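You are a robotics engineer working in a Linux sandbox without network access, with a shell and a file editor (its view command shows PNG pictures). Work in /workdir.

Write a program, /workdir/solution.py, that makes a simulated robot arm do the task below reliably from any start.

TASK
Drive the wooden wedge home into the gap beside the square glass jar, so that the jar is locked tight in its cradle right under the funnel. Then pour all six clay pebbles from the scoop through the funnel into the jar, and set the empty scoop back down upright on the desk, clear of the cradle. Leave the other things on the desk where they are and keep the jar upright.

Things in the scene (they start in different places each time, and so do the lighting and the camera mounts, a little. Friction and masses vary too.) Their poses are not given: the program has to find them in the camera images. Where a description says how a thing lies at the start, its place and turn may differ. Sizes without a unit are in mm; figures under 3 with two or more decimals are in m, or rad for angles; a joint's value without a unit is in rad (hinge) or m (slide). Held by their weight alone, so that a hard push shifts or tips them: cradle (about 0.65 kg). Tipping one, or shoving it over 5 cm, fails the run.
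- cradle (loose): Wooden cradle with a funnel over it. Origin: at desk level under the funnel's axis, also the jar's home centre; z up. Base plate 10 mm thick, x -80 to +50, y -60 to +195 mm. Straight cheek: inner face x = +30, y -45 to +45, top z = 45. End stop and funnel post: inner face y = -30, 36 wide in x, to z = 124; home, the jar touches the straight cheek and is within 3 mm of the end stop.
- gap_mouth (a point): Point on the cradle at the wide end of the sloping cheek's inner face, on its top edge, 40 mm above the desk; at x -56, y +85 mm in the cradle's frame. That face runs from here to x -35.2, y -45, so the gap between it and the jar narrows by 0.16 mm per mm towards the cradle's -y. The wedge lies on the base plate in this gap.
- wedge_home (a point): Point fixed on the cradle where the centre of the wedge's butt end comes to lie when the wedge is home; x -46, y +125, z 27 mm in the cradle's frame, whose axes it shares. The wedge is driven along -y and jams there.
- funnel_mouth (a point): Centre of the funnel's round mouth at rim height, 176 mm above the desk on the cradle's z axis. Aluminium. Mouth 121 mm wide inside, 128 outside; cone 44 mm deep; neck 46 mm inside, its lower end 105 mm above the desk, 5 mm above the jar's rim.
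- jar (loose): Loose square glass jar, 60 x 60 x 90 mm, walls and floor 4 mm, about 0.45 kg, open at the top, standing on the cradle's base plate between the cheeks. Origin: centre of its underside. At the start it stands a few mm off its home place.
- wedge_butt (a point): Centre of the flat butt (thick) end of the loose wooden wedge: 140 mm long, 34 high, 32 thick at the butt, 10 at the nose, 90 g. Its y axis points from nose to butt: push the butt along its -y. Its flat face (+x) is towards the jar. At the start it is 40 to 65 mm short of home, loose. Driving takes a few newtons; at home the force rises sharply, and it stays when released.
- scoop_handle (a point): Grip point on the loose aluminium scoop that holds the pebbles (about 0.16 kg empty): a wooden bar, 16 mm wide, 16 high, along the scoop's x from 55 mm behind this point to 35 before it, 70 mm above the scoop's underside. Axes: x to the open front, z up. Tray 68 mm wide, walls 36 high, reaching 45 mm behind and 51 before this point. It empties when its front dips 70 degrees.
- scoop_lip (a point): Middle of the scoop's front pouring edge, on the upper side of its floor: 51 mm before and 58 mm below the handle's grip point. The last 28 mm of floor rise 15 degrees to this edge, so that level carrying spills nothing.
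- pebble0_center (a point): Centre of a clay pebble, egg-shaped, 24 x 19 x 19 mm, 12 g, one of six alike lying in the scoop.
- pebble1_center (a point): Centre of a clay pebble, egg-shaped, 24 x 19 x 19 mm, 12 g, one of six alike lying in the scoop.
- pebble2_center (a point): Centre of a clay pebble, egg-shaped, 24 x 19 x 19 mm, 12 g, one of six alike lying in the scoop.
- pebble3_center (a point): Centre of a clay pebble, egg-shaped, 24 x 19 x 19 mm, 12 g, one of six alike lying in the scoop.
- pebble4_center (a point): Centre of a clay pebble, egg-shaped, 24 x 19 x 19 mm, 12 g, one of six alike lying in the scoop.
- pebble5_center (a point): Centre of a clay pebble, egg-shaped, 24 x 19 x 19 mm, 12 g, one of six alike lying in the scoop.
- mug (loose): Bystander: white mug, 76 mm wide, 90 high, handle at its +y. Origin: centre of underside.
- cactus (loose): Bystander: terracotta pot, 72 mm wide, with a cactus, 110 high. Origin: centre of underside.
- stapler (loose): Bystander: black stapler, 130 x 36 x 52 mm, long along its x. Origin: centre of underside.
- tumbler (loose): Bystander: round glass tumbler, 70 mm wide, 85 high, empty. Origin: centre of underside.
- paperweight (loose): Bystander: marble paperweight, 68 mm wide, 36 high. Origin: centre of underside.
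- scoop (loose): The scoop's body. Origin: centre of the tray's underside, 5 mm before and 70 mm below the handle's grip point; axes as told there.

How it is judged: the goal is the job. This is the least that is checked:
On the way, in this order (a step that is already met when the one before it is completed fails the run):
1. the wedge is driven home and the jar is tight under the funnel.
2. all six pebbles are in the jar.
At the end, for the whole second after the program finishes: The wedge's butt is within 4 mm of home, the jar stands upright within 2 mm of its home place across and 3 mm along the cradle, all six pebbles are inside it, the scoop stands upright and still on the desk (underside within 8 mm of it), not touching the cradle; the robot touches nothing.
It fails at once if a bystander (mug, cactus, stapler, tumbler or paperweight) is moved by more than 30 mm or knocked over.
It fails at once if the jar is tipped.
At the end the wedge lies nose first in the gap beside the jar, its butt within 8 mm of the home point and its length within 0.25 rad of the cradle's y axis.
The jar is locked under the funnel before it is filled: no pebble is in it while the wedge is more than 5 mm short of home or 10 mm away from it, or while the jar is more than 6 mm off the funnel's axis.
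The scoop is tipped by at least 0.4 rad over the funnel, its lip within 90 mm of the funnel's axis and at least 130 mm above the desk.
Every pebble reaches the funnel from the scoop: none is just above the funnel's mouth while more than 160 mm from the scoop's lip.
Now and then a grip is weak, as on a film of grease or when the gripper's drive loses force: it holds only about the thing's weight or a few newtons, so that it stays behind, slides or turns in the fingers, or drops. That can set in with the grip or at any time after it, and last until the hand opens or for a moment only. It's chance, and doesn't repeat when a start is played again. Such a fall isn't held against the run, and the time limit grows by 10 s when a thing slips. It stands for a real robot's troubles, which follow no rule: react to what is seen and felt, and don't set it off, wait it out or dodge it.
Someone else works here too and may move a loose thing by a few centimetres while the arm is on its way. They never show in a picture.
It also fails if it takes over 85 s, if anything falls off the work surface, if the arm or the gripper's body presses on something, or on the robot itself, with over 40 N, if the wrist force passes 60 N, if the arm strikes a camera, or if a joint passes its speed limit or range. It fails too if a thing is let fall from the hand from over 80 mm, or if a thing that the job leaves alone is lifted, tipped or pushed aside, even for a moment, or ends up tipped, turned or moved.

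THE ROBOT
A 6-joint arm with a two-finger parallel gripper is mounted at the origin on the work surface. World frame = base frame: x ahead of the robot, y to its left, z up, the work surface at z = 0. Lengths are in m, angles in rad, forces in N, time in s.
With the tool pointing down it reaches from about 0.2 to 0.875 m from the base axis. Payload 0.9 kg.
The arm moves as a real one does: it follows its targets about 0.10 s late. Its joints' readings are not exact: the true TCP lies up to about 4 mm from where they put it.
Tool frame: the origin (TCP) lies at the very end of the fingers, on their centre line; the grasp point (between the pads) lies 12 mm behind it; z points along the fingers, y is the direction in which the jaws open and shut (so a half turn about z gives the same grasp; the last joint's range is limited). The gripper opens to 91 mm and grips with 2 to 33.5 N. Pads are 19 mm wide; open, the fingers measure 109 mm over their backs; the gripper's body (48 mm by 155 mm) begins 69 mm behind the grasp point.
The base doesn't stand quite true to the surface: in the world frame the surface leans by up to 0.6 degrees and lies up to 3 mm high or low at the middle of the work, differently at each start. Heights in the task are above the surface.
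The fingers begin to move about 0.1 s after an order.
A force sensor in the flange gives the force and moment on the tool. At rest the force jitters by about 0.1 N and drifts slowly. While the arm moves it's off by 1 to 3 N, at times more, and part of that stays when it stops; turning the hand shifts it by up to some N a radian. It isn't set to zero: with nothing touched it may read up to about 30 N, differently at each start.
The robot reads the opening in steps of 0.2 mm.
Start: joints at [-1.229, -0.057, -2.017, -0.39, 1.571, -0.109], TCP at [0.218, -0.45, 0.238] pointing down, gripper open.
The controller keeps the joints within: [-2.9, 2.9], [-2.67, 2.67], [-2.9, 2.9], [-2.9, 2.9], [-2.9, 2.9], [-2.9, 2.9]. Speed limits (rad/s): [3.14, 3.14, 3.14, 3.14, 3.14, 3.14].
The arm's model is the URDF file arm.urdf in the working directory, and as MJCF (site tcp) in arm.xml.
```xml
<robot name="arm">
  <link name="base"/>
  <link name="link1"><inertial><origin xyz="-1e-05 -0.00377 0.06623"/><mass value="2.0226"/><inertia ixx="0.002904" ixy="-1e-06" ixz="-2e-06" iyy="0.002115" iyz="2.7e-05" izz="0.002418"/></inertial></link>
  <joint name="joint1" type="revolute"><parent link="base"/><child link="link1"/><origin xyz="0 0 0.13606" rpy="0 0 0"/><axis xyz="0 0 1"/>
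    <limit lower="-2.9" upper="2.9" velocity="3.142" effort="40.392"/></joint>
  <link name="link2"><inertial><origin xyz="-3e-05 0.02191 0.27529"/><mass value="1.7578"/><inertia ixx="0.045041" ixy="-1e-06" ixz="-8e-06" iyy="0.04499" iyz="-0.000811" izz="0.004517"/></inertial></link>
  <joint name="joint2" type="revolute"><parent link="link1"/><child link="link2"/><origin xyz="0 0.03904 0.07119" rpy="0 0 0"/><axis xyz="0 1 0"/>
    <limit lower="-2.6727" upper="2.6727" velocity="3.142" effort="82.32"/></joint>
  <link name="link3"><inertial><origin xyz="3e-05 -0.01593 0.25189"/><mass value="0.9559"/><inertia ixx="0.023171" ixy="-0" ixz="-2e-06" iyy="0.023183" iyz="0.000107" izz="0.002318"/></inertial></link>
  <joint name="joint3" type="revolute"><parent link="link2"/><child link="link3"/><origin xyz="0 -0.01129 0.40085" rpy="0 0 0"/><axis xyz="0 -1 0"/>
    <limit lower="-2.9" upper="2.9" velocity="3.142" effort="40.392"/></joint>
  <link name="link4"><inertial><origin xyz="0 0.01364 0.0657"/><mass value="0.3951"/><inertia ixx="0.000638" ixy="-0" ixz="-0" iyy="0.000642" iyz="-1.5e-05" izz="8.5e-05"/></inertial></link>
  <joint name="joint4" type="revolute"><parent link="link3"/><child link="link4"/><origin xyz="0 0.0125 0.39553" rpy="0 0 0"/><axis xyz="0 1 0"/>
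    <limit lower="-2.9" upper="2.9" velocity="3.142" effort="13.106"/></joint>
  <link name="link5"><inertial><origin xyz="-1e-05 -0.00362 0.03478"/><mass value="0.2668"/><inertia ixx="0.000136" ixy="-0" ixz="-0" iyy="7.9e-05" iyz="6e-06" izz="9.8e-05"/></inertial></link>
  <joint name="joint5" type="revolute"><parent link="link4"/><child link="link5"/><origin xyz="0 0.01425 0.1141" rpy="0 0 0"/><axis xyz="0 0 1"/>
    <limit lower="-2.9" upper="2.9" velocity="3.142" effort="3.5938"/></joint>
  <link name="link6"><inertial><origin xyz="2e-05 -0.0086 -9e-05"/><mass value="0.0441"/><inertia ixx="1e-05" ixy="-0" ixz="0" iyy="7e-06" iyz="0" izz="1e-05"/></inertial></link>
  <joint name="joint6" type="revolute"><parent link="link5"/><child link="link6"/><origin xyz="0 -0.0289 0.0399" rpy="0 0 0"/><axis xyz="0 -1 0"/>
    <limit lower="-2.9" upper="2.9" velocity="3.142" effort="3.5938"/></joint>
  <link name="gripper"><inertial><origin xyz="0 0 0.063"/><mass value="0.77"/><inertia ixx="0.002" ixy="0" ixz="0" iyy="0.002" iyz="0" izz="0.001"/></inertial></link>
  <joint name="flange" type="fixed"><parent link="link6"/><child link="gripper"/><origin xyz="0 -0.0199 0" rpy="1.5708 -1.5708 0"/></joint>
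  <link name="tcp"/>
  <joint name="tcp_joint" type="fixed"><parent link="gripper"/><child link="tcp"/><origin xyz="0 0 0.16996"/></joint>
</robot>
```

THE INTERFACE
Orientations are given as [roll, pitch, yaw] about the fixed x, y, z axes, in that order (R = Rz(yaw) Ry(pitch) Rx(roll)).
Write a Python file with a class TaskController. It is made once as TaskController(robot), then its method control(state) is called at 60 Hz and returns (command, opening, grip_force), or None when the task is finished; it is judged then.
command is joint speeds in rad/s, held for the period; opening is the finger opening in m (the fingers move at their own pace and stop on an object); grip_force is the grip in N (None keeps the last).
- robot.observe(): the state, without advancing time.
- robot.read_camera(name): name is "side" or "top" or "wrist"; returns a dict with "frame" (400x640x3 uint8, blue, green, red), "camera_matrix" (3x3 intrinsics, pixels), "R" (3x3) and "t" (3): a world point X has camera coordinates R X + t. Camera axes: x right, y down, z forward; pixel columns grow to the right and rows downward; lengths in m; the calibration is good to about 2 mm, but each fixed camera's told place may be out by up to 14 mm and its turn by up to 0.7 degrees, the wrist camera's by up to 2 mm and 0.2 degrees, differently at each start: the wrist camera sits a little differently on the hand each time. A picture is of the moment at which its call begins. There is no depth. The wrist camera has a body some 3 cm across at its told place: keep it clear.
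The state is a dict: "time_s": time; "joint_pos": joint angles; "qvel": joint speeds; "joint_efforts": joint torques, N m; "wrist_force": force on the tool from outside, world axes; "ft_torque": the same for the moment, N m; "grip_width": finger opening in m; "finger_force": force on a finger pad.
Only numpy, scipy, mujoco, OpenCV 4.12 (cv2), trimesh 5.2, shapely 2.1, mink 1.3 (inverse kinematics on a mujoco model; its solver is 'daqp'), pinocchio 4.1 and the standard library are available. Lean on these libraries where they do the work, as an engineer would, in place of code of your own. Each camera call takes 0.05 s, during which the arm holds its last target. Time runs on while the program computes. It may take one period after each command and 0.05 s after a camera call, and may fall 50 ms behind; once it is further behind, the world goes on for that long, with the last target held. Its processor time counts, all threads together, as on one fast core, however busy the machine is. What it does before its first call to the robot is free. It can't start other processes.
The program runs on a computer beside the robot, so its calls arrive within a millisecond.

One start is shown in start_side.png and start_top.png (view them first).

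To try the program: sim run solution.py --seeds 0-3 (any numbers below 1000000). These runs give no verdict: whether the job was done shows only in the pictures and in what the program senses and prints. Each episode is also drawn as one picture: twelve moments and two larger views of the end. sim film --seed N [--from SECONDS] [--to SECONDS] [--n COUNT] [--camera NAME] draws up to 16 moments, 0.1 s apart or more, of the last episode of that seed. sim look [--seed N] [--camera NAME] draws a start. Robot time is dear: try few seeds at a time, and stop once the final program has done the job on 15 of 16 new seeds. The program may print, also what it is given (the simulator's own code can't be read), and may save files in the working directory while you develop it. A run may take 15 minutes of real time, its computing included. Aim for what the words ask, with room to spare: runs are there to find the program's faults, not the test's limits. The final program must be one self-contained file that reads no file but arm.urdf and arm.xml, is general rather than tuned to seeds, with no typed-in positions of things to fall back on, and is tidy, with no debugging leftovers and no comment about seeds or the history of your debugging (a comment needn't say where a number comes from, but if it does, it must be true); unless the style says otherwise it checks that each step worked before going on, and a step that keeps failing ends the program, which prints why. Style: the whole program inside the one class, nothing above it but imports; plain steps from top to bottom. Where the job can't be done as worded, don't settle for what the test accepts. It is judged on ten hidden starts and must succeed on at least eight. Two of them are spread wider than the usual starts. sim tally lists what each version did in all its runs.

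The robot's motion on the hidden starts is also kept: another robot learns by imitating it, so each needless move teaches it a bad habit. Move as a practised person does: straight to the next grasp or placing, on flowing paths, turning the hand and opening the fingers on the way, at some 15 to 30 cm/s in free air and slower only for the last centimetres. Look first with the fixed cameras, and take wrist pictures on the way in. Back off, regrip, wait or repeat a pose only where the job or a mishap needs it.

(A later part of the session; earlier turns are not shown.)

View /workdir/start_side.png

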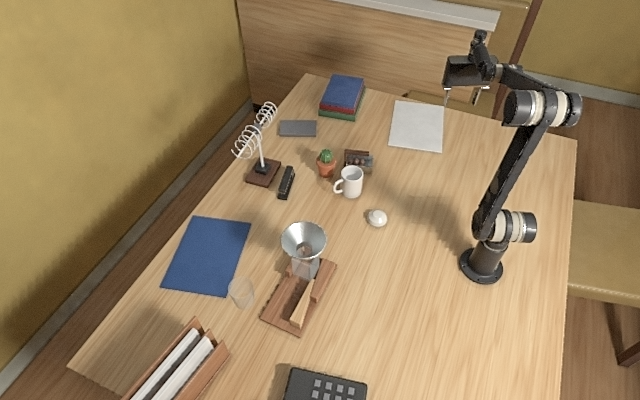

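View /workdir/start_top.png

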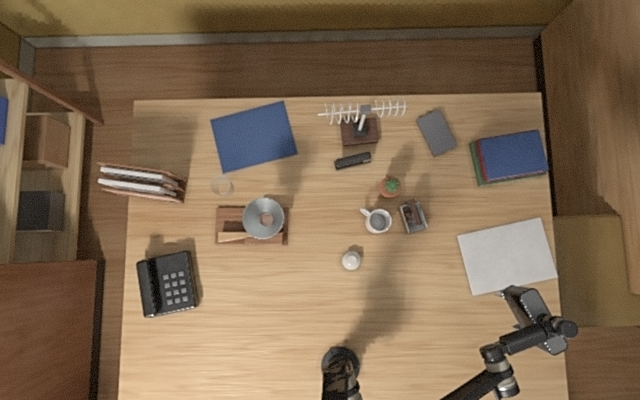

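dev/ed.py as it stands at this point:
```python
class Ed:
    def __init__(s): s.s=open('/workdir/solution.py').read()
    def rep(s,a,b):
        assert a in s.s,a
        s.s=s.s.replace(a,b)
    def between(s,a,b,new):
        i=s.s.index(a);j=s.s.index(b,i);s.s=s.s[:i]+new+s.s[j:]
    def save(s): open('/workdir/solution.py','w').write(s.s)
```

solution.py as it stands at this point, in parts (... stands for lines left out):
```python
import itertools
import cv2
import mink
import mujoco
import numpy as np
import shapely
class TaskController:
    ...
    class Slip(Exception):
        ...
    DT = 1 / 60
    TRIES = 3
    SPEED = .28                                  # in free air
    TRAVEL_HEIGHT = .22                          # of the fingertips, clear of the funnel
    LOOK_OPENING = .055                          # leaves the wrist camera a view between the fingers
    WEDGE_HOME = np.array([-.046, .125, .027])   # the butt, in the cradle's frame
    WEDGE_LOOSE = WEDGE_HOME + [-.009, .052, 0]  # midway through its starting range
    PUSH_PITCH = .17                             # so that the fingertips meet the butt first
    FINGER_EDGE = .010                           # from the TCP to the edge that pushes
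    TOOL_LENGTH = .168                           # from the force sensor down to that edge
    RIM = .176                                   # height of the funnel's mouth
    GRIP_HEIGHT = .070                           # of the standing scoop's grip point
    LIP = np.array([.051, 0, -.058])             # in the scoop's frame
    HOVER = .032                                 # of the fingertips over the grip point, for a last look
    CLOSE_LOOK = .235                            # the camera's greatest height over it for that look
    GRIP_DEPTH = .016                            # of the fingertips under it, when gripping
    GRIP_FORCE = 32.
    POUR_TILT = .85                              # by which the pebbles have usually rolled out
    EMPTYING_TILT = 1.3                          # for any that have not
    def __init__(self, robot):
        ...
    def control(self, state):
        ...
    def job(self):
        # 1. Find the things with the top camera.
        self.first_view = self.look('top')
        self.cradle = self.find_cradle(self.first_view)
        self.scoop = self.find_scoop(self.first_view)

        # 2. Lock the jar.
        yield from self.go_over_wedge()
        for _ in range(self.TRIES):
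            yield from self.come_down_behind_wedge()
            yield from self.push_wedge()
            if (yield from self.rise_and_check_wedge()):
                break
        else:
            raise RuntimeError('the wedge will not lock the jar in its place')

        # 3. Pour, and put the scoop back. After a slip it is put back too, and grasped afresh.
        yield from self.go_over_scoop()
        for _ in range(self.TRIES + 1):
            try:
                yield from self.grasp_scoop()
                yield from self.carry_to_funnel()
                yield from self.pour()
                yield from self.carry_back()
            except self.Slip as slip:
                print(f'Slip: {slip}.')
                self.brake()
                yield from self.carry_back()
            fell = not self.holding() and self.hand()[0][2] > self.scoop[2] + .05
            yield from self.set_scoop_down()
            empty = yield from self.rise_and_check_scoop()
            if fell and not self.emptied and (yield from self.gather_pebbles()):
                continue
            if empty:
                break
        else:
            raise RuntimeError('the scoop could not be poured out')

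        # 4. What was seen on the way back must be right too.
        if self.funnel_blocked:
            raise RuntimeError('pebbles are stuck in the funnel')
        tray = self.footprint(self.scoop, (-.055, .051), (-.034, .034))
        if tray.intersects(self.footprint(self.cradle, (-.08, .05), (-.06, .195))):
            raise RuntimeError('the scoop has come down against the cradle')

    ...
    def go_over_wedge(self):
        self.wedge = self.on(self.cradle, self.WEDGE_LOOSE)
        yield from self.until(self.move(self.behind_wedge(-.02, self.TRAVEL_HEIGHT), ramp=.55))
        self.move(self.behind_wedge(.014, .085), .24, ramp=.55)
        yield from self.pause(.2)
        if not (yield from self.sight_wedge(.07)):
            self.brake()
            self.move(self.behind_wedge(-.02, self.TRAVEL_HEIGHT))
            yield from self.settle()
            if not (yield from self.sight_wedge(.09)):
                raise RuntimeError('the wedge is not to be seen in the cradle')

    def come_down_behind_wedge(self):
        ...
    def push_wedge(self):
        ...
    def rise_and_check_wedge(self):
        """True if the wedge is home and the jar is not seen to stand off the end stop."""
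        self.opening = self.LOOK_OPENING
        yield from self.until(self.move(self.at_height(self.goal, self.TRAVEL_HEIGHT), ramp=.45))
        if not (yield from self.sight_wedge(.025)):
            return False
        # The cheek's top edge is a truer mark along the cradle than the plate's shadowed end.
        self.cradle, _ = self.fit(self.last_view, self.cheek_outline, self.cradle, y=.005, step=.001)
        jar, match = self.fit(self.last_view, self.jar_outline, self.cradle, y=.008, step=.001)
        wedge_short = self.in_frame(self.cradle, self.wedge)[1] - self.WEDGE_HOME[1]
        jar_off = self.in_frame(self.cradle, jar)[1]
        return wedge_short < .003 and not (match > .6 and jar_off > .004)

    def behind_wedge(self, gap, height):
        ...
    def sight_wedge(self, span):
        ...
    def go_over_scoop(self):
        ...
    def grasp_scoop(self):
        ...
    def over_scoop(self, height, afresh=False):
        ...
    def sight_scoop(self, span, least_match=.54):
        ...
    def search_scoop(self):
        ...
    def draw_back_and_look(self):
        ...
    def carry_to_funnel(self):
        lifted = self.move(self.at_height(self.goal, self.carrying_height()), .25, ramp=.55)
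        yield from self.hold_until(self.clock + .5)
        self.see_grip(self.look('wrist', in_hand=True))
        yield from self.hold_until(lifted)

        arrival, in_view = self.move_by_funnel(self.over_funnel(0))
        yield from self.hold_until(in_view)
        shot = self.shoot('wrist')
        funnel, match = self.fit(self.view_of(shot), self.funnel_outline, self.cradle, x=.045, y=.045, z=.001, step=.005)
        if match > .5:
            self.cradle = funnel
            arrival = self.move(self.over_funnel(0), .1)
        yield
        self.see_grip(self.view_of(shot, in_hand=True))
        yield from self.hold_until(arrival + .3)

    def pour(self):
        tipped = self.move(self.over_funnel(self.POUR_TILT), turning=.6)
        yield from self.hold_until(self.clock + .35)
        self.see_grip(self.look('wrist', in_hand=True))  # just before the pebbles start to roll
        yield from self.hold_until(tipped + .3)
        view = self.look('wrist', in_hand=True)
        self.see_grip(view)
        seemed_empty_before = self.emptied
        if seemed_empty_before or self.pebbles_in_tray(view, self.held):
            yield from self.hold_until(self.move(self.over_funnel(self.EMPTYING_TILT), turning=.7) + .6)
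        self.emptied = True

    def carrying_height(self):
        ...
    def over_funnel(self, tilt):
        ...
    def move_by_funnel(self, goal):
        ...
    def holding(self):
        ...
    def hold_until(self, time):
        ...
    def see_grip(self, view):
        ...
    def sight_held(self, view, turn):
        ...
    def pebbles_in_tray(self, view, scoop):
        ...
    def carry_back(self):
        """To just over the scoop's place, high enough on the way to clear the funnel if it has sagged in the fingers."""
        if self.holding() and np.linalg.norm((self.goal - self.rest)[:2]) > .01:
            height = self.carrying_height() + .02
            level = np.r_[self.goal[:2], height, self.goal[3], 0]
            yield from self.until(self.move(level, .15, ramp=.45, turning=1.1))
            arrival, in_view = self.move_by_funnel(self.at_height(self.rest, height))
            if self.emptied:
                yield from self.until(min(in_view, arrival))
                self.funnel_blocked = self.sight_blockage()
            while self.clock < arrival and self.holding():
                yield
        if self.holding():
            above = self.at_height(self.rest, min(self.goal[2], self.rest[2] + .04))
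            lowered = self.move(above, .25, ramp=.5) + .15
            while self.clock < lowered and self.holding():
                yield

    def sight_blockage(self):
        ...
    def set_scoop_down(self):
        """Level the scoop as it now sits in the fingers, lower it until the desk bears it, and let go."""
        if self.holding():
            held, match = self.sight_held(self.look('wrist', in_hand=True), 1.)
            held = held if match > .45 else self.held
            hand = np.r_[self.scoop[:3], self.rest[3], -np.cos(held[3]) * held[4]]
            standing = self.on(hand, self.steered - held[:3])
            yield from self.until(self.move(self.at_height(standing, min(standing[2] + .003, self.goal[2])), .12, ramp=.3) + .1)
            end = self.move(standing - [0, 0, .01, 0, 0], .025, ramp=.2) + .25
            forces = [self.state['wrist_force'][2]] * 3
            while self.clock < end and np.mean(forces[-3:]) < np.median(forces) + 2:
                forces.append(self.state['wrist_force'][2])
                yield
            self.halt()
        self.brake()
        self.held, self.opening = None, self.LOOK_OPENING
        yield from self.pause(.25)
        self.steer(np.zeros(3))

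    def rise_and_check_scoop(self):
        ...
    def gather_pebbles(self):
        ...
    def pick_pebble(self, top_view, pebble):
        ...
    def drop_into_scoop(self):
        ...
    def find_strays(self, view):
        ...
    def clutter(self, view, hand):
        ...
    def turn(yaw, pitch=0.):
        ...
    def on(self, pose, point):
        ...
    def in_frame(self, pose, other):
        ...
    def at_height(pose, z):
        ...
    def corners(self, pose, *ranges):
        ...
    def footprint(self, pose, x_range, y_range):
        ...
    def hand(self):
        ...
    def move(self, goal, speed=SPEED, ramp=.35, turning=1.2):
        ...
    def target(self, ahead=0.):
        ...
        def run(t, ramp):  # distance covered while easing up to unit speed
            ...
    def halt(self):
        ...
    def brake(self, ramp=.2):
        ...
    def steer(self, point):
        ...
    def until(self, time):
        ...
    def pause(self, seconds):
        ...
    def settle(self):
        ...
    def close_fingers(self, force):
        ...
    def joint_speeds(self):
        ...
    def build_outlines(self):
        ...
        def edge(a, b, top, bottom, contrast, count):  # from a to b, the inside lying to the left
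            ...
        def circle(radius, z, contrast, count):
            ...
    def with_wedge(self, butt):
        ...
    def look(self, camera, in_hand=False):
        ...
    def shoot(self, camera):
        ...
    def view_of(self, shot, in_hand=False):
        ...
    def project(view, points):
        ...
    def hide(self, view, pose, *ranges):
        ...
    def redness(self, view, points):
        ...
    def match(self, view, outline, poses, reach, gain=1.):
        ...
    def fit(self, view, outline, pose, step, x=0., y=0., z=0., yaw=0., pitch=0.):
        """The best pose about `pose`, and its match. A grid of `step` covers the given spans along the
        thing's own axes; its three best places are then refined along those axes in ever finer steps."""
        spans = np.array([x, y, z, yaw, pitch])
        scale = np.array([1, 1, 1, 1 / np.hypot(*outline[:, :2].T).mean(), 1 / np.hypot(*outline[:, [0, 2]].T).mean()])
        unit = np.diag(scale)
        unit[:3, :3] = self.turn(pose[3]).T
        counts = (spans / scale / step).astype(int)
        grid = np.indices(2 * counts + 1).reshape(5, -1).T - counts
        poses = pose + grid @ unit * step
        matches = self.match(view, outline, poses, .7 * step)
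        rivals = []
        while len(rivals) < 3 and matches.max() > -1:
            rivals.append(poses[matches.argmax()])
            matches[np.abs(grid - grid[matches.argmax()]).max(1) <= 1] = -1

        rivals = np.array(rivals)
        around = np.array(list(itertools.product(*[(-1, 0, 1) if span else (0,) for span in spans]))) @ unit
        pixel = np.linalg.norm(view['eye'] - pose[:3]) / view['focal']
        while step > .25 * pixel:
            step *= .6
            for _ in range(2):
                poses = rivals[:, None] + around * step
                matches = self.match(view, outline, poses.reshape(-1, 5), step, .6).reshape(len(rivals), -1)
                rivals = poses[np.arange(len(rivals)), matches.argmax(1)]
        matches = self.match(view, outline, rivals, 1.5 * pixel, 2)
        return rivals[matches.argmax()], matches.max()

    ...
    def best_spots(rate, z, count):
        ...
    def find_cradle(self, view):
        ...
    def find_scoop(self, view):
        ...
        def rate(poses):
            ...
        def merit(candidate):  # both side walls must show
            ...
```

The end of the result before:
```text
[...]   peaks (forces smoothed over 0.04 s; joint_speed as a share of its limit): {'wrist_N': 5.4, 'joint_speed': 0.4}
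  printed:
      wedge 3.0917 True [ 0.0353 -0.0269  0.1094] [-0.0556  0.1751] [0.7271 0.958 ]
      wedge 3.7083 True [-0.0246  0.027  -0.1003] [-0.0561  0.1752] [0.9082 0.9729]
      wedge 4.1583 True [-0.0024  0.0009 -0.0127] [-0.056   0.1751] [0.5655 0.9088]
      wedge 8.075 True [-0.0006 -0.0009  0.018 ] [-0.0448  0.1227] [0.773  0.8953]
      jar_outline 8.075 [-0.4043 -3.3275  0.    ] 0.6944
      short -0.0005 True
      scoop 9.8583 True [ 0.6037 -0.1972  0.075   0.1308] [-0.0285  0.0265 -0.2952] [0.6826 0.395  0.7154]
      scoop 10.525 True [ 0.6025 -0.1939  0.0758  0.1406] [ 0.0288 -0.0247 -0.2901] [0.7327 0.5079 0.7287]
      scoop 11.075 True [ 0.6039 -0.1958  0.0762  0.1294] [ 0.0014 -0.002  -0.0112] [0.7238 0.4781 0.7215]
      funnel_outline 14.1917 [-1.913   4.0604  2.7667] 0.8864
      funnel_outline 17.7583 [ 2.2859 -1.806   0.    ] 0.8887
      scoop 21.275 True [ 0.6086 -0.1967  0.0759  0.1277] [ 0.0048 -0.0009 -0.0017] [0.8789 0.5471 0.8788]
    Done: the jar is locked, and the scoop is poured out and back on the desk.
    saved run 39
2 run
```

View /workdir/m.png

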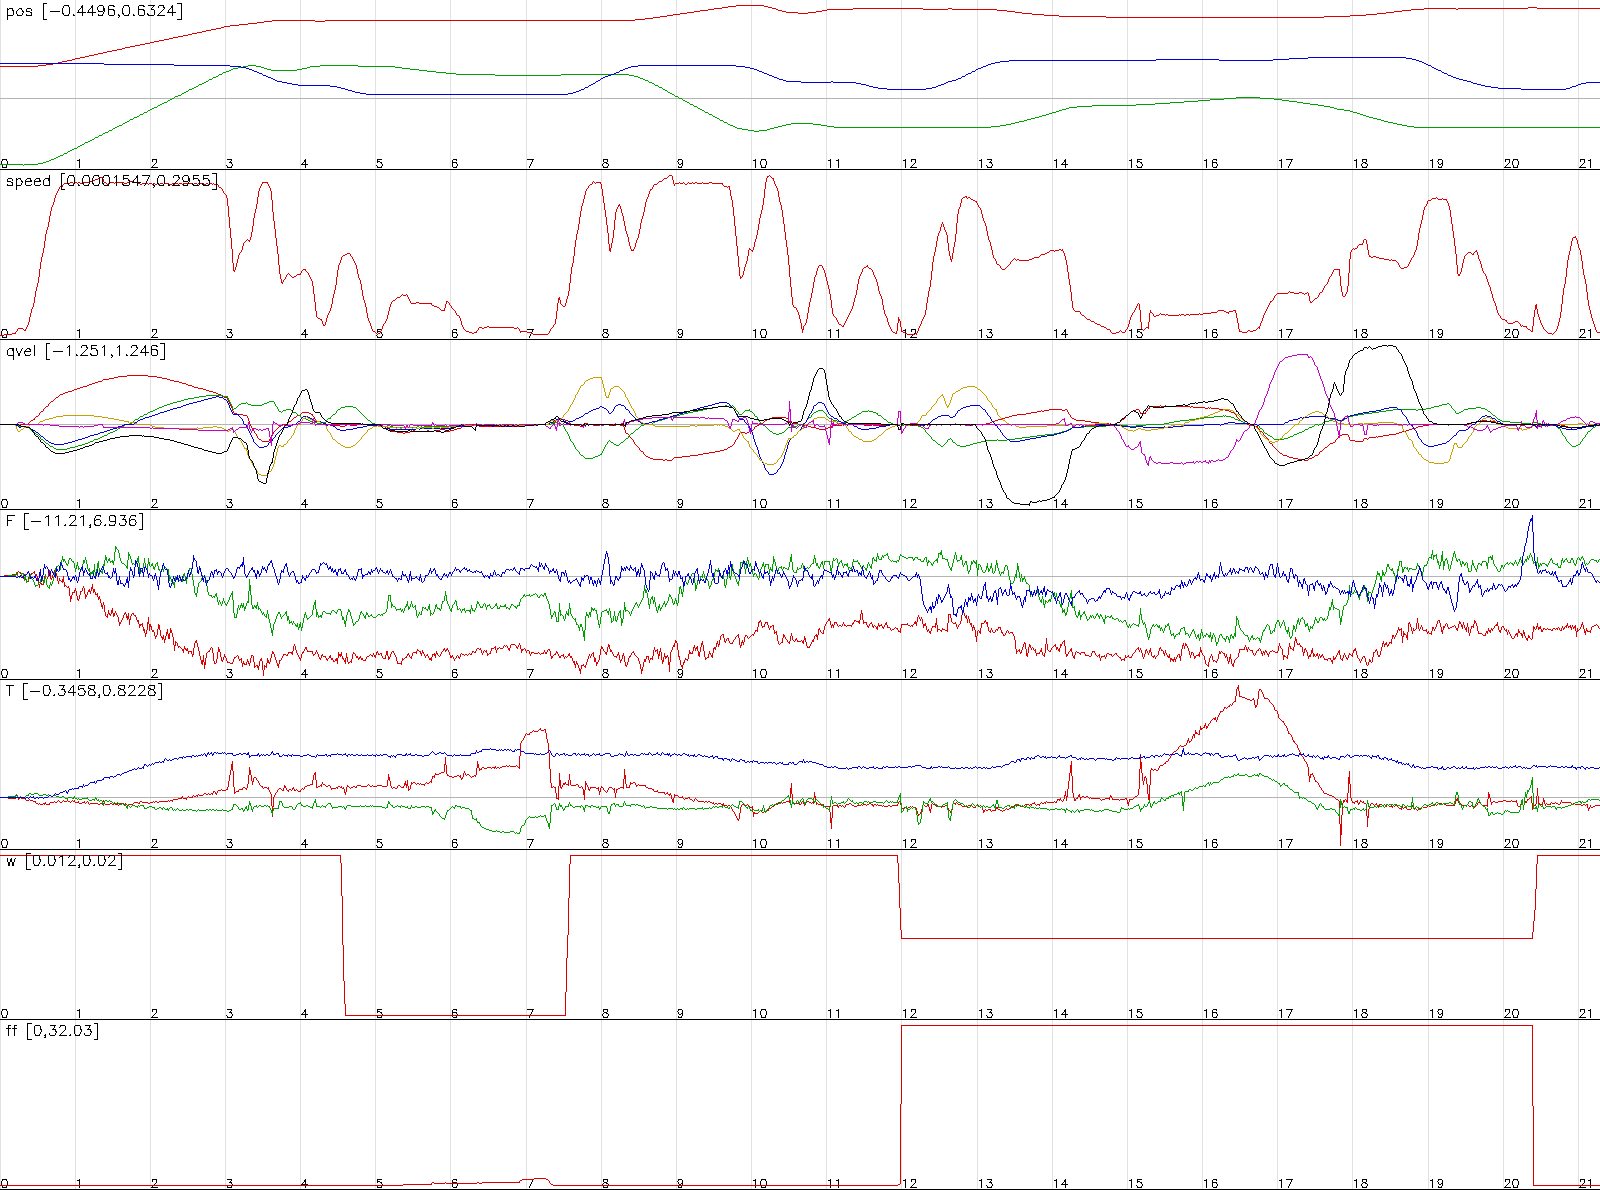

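```bash
cd /workdir/dev; python - <<'E'
from ed import *
e=Ed()
e.rep("        return wedge_short < .003 and not (match > .6 and jar_off > .004)","        return wedge_short < .003 and not (match > .6 and jar_off > .0055)  # 3 mm and the measuring error")
e.rep('''"""To just over the scoop's place, high enough on the way to clear the funnel if it has sagged in the fingers."""''','''"""To just over the scoop's place, high enough to clear the funnel even if it has sagged in the fingers."""''')
e.rep("""            yield from self.until(self.move(self.at_height(standing, min(standing[2] + .003, self.goal[2])), .12, ramp=.3) + .1)
""","""            just_above = self.at_height(standing, min(standing[2] + .003, self.goal[2]))
            yield from self.until(self.move(just_above, .12, ramp=.3) + .1)
""")
e.rep("""        funnel, match = self.fit(self.view_of(shot), self.funnel_outline, self.cradle, x""","""        view = self.view_of(shot)
        funnel, match = self.fit(view, self.funnel_outline, self.cradle, x""")
e.rep("""        scale = np.array([1, 1, 1, 1 / np.hypot(*outline[:, :2].T).mean(), 1 / np.hypot(*outline[:, [0, 2]].T).mean()])
""","""        levers = [np.hypot(outline[:, 0], outline[:, axis]).mean() for axis in (1, 2)]
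        scale = 1 / np.r_[1, 1, 1, levers]
""")
e.rep("""                yield from self.pour()
                yield from self.carry_back()
""","""                yield from self.pour()
""")
e.rep("""                self.brake()
                yield from self.carry_back()
""","""                self.brake()
            yield from self.carry_back()
""")
e.rep("""        seemed_empty_before = self.emptied
        if seemed_empty_before or self.pebbles_in_tray(view, self.held):
""","""        # Tip right over if a pebble is left, or if one stayed behind unseen in an earlier pour.
        if self.emptied or self.pebbles_in_tray(view, self.held):
""")
e.save()
E
cd ..; awk 'length>120{print FILENAME": "FNR}' solution.py; wc -l solution.py; sed -n 78,125p solution.py; sim run solution.py --seeds 1000-1007
```

```text
778 solution.py
        except RuntimeError as reason:
            print(f'Stopped: {reason}.')
            return None
        self.clock += self.DT
        return self.joint_speeds(), self.opening, self.grip

    # ---------------------------------------------------------------- the job

    def job(self):
        # 1. Find the things with the top camera.
        self.first_view = self.look('top')
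        self.cradle = self.find_cradle(self.first_view)
        self.scoop = self.find_scoop(self.first_view)

        # 2. Lock the jar.
        yield from self.go_over_wedge()
        for _ in range(self.TRIES):
            yield from self.come_down_behind_wedge()
            yield from self.push_wedge()
            if (yield from self.rise_and_check_wedge()):
                break
        else:
            raise RuntimeError('the wedge will not lock the jar in its place')

        # 3. Pour, and put the scoop back. After a slip it is put back too, and grasped afresh.
        yield from self.go_over_scoop()
        for _ in range(self.TRIES + 1):
            try:
                yield from self.grasp_scoop()
                yield from self.carry_to_funnel()
                yield from self.pour()
            except self.Slip as slip:
                print(f'Slip: {slip}.')
                self.brake()
            yield from self.carry_back()
            fell = not self.holding() and self.hand()[0][2] > self.scoop[2] + .05
            yield from self.set_scoop_down()
            empty = yield from self.rise_and_check_scoop()
            if fell and not self.emptied and (yield from self.gather_pebbles()):
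                continue
            if empty:
                break
        else:
            raise RuntimeError('the scoop could not be poured out')

        # 4. What was seen on the way back must be right too.
        if self.funnel_blocked:
            raise RuntimeError('pebbles are stuck in the funnel')
seed 1000: ran (21.64 s, 0.14 s of it while the program computed)
  peaks (forces smoothed over 0.04 s; joint_speed as a share of its limit): {'wrist_N': 6.86, 'joint_speed': 0.34}
  printed:
    Done: the jar is locked, and the scoop is poured out and back on the desk.
seed 1001: ran (22.8 s, 0.15 s of it while the program computed)
  peaks (forces smoothed over 0.04 s; joint_speed as a share of its limit): {'wrist_N': 8.7, 'joint_speed': 0.36}
  printed:
    Done: the jar is locked, and the scoop is poured out and back on the desk.
seed 1002: ran (21.47 s, 0.12 s of it while the program computed)
  peaks (forces smoothed over 0.04 s; joint_speed as a share of its limit): {'wrist_N': 10.42, 'joint_speed': 0.36}
  printed:
    Done: the jar is locked, and the scoop is poured out and back on the desk.
seed 1003: ran (20.16 s, 0.14 s of it while the program computed)
  peaks (forces smoothed over 0.04 s; joint_speed as a share of its limit): {'wrist_N': 6.91, 'joint_speed': 0.34}
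  printed:
    Done: the jar is locked, and the scoop is poured out and back on the desk.
seed 1004: ran (19.73 s, 0.1 s of it while the program computed)
  peaks (forces smoothed over 0.04 s; joint_speed as a share of its limit): {'wrist_N': 6.46, 'joint_speed': 0.39}
  printed:
    Done: the jar is locked, and the scoop is poured out and back on the desk.
seed 1005: ran (23.64 s, 0.11 s of it while the program computed)
  peaks (forces smoothed over 0.04 s; joint_speed as a share of its limit): {'wrist_N': 7.13, 'joint_speed': 0.38}
  printed:
    Done: the jar is locked, and the scoop is poured out and back on the desk.
seed 1006: ran (20.72 s, 0.11 s of it while the program computed)
  peaks (forces smoothed over 0.04 s; joint_speed as a share of its limit): {'wrist_N': 7.61, 'joint_speed': 0.35}
  printed:
    Done: the jar is locked, and the scoop is poured out and back on the desk.
seed 1007: ran (31.9 s, 0.12 s of it while the program computed)
  peaks (forces smoothed over 0.04 s; joint_speed as a share of its limit): {'wrist_N': 7.28, 'joint_speed': 0.34}
  printed:
    Slip: the grip has lost its force.
    Slip: the grip has lost its force.
    Done: the jar is locked, and the scoop is poured out and back on the desk.
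seed 1000 drawn, picture: /workdir/pics/film_51_1000.png
seed 1001 drawn, picture: /workdir/pics/film_51_1001.png
seed 1002 drawn, picture: /workdir/pics/film_51_1002.png
seed 1003 drawn, picture: /workdir/pics/film_51_1003.png
seed 1004 drawn, picture: /workdir/pics/film_51_1004.png
seed 1005 drawn, picture: /workdir/pics/film_51_1005.png
seed 1006 drawn, picture: /workdir/pics/film_51_1006.png
seed 1007 drawn, picture: /workdir/pics/film_51_1007.png
8 run
```

```bash
cd /workdir; cat > dev/ends.py <<'E'
import sys,glob,cv2,numpy as np
ims=[]
for s in sys.argv[1:]:
    f=cv2.imread(sorted(glob.glob(f'pics/film_*_{s}.png'))[-1]);h=f.shape[0]
    top=cv2.resize(f[h-370:h-120,730:1080],None,fx=1.9,fy=1.9,interpolation=cv2.INTER_CUBIC);w=cv2.resize(f[h-450:,170:470],(285,475))
    im=np.hstack([top,w]);cv2.putText(im,s,(5,20),0,.7,(0,255,255),2);ims.append(im)
cv2.imwrite('m.png',np.vstack([np.hstack(ims[i:i+2]) for i in range(0,len(ims),2)]))
E
python dev/ends.py $(seq 1000 1007); sim film --seed 1000 --from 17 --to 18 --n 4 --camera wrist
```

View /workdir/m.png

```text
picture: /workdir/pics/part_2_1000.png
```

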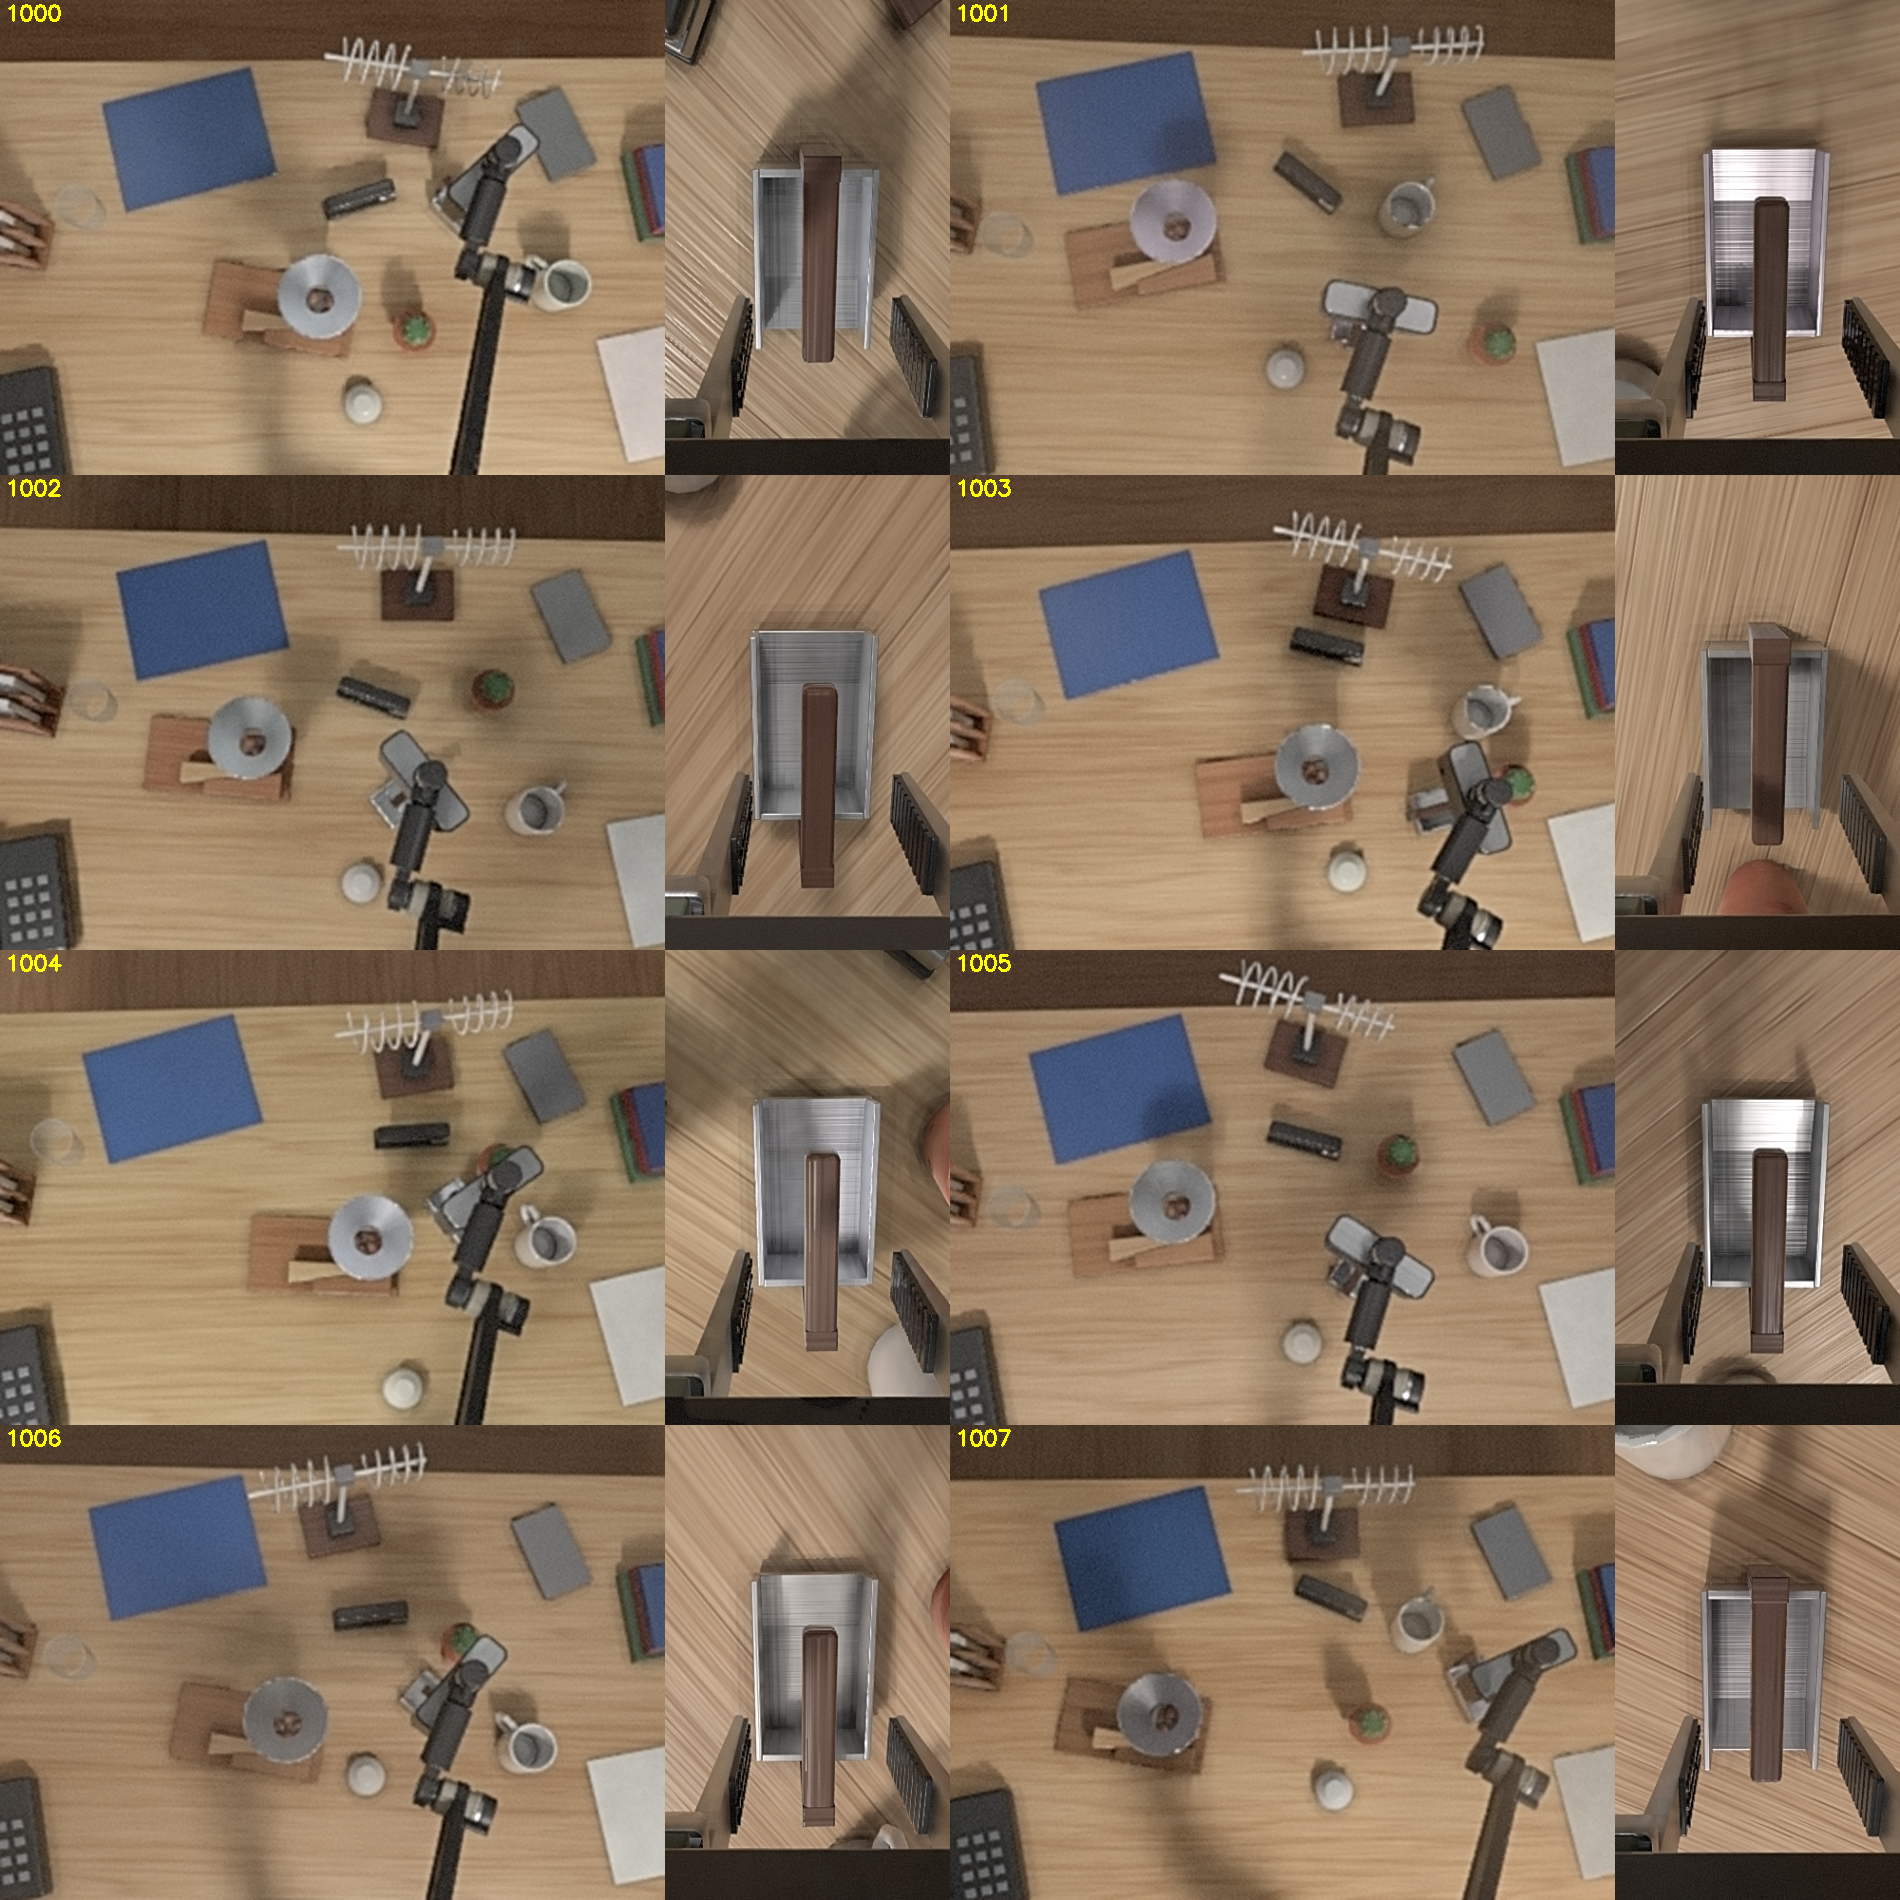

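```bash
cd /workdir; sim run solution.py --seeds 1008-1015 | grep -v drawn; python dev/ends.py $(seq 1008 1015)
```

View /workdir/m.png

```text
seed 1008: ran (21.42 s, 0.12 s of it while the program computed)
  peaks (forces smoothed over 0.04 s; joint_speed as a share of its limit): {'wrist_N': 6.36, 'joint_speed': 0.34}
  printed:
    Done: the jar is locked, and the scoop is poured out and back on the desk.
seed 1009: ran (22.22 s, 0.14 s of it while the program computed)
  peaks (forces smoothed over 0.04 s; joint_speed as a share of its limit): {'wrist_N': 5.38, 'joint_speed': 0.34}
  printed:
    Done: the jar is locked, and the scoop is poured out and back on the desk.
seed 1010: ran (21.86 s, 0.14 s of it while the program computed)
  peaks (forces smoothed over 0.04 s; joint_speed as a share of its limit): {'wrist_N': 7.34, 'joint_speed': 0.35}
  printed:
    Done: the jar is locked, and the scoop is poured out and back on the desk.
seed 1011: ran (23.07 s, 0.12 s of it while the program computed)
  peaks (forces smoothed over 0.04 s; joint_speed as a share of its limit): {'wrist_N': 7.22, 'joint_speed': 0.35}
  printed:
    Done: the jar is locked, and the scoop is poured out and back on the desk.
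seed 1012: ran (24.07 s, 0.12 s of it while the program computed)
  peaks (forces smoothed over 0.04 s; joint_speed as a share of its limit): {'wrist_N': 7.14, 'joint_speed': 0.34}
  printed:
    Done: the jar is locked, and the scoop is poured out and back on the desk.
seed 1013: ran (21.6 s, 0.13 s of it while the program computed)
  peaks (forces smoothed over 0.04 s; joint_speed as a share of its limit): {'wrist_N': 8.1, 'joint_speed': 0.35}
  printed:
    Done: the jar is locked, and the scoop is poured out and back on the desk.
seed 1014: ran (22.69 s, 0.11 s of it while the program computed)
  peaks (forces smoothed over 0.04 s; joint_speed as a share of its limit): {'wrist_N': 7.78, 'joint_speed': 0.34}
  printed:
    Done: the jar is locked, and the scoop is poured out and back on the desk.
seed 1015: ran (23.1 s, 0.12 s of it while the program computed)
  peaks (forces smoothed over 0.04 s; joint_speed as a share of its limit): {'wrist_N': 7.44, 'joint_speed': 0.35}
  printed:
    Done: the jar is locked, and the scoop is poured out and back on the desk.
8 run
```

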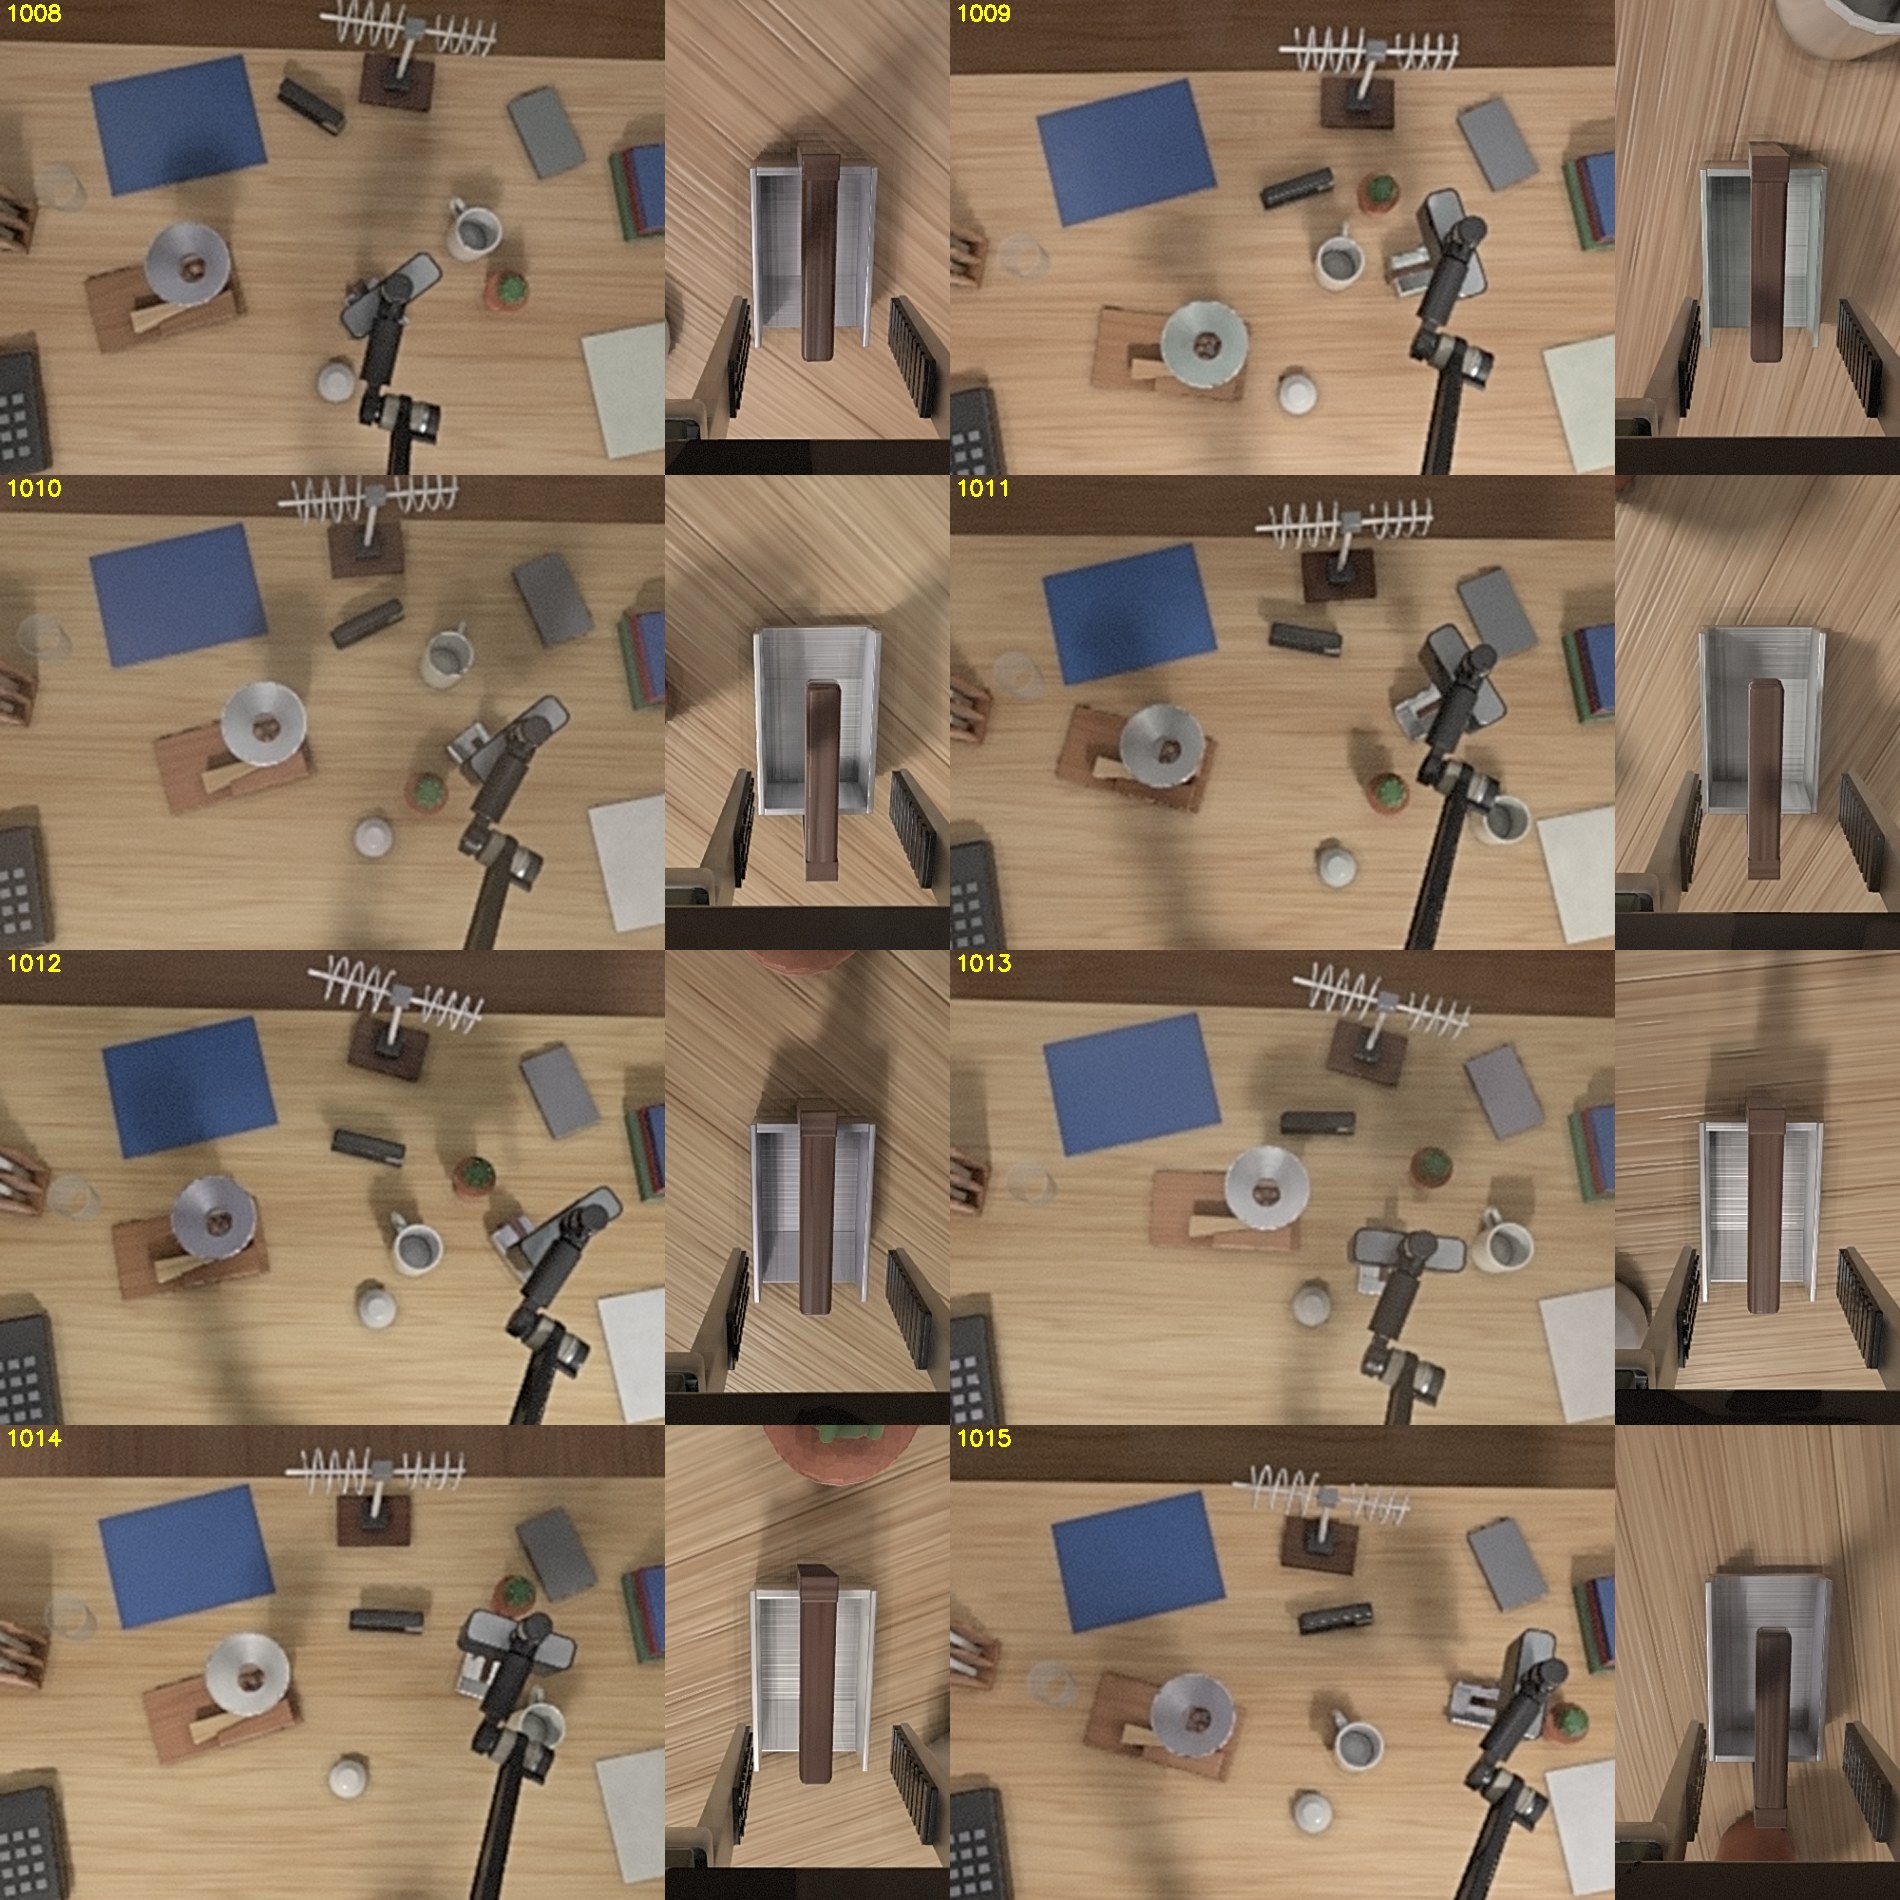

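```bash
cd /workdir; sim tally | tail -30; grep -n "print\|seed" solution.py; rm -f m.png m2.png
```

```text
versions 1-7: 14 runs
version 8, dev/logged.py: 2 runs, on seeds 6-7; peak wrist force 4 N, highest fall 150 mm, largest shift of a thing to be left alone 0 mm
version 9, dev/logged.py: 1 runs, on seeds 4; peak wrist force 8 N, highest fall 128 mm, largest shift of a thing to be left alone 0 mm
version 10, dev/logged.py: 1 runs, on seeds 5; peak wrist force 3 N, highest fall 104 mm, largest shift of a thing to be left alone 20 mm
version 11, dev/logged.py: 6 runs, on seeds 8-13; peak wrist force 9 N, highest fall 109 mm, largest shift of a thing to be left alone 0 mm
version 12, dev/logged.py: 6 runs, on seeds 9,14-18; peak wrist force 10 N, highest fall 124 mm, largest shift of a thing to be left alone 0 mm
version 13, dev/logged.py: 6 runs, on seeds 20-25; peak wrist force 12 N, highest fall 90 mm, largest shift of a thing to be left alone 0 mm
version 14, dev/logged.py: 1 runs, on seeds 26; peak wrist force 6 N, highest fall 76 mm, largest shift of a thing to be left alone 0 mm
version 15, dev/logged.py: 1 runs, on seeds 27; peak wrist force 6 N, highest fall 93 mm, largest shift of a thing to be left alone 0 mm
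version 16, dev/logged.py: 1 runs, on seeds 4; peak wrist force 3 N, highest fall 81 mm, largest shift of a thing to be left alone 0 mm
version 17, dev/logged.py: 2 runs, on seeds 24,26; peak wrist force 12 N, highest fall 100 mm, largest shift of a thing to be left alone 0 mm
version 18, dev/logged.py: 2 runs, on seeds 28-29; peak wrist force 5 N, highest fall 98 mm, largest shift of a thing to be left alone 0 mm
version 19, solution.py as it stands: 16 runs, on seeds 1000-1015; peak wrist force 10 N, highest fall 114 mm, largest shift of a thing to be left alone 0 mm
76:            print('Done: the jar is locked, and the scoop is poured out and back on the desk.')
79:            print(f'Stopped: {reason}.')
110:                print(f'Slip: {slip}.')
126:        tray = self.footprint(self.scoop, (-.055, .051), (-.034, .034))
127:        if tray.intersects(self.footprint(self.cradle, (-.08, .05), (-.06, .195))):
521:    def footprint(self, pose, x_range, y_range):
```

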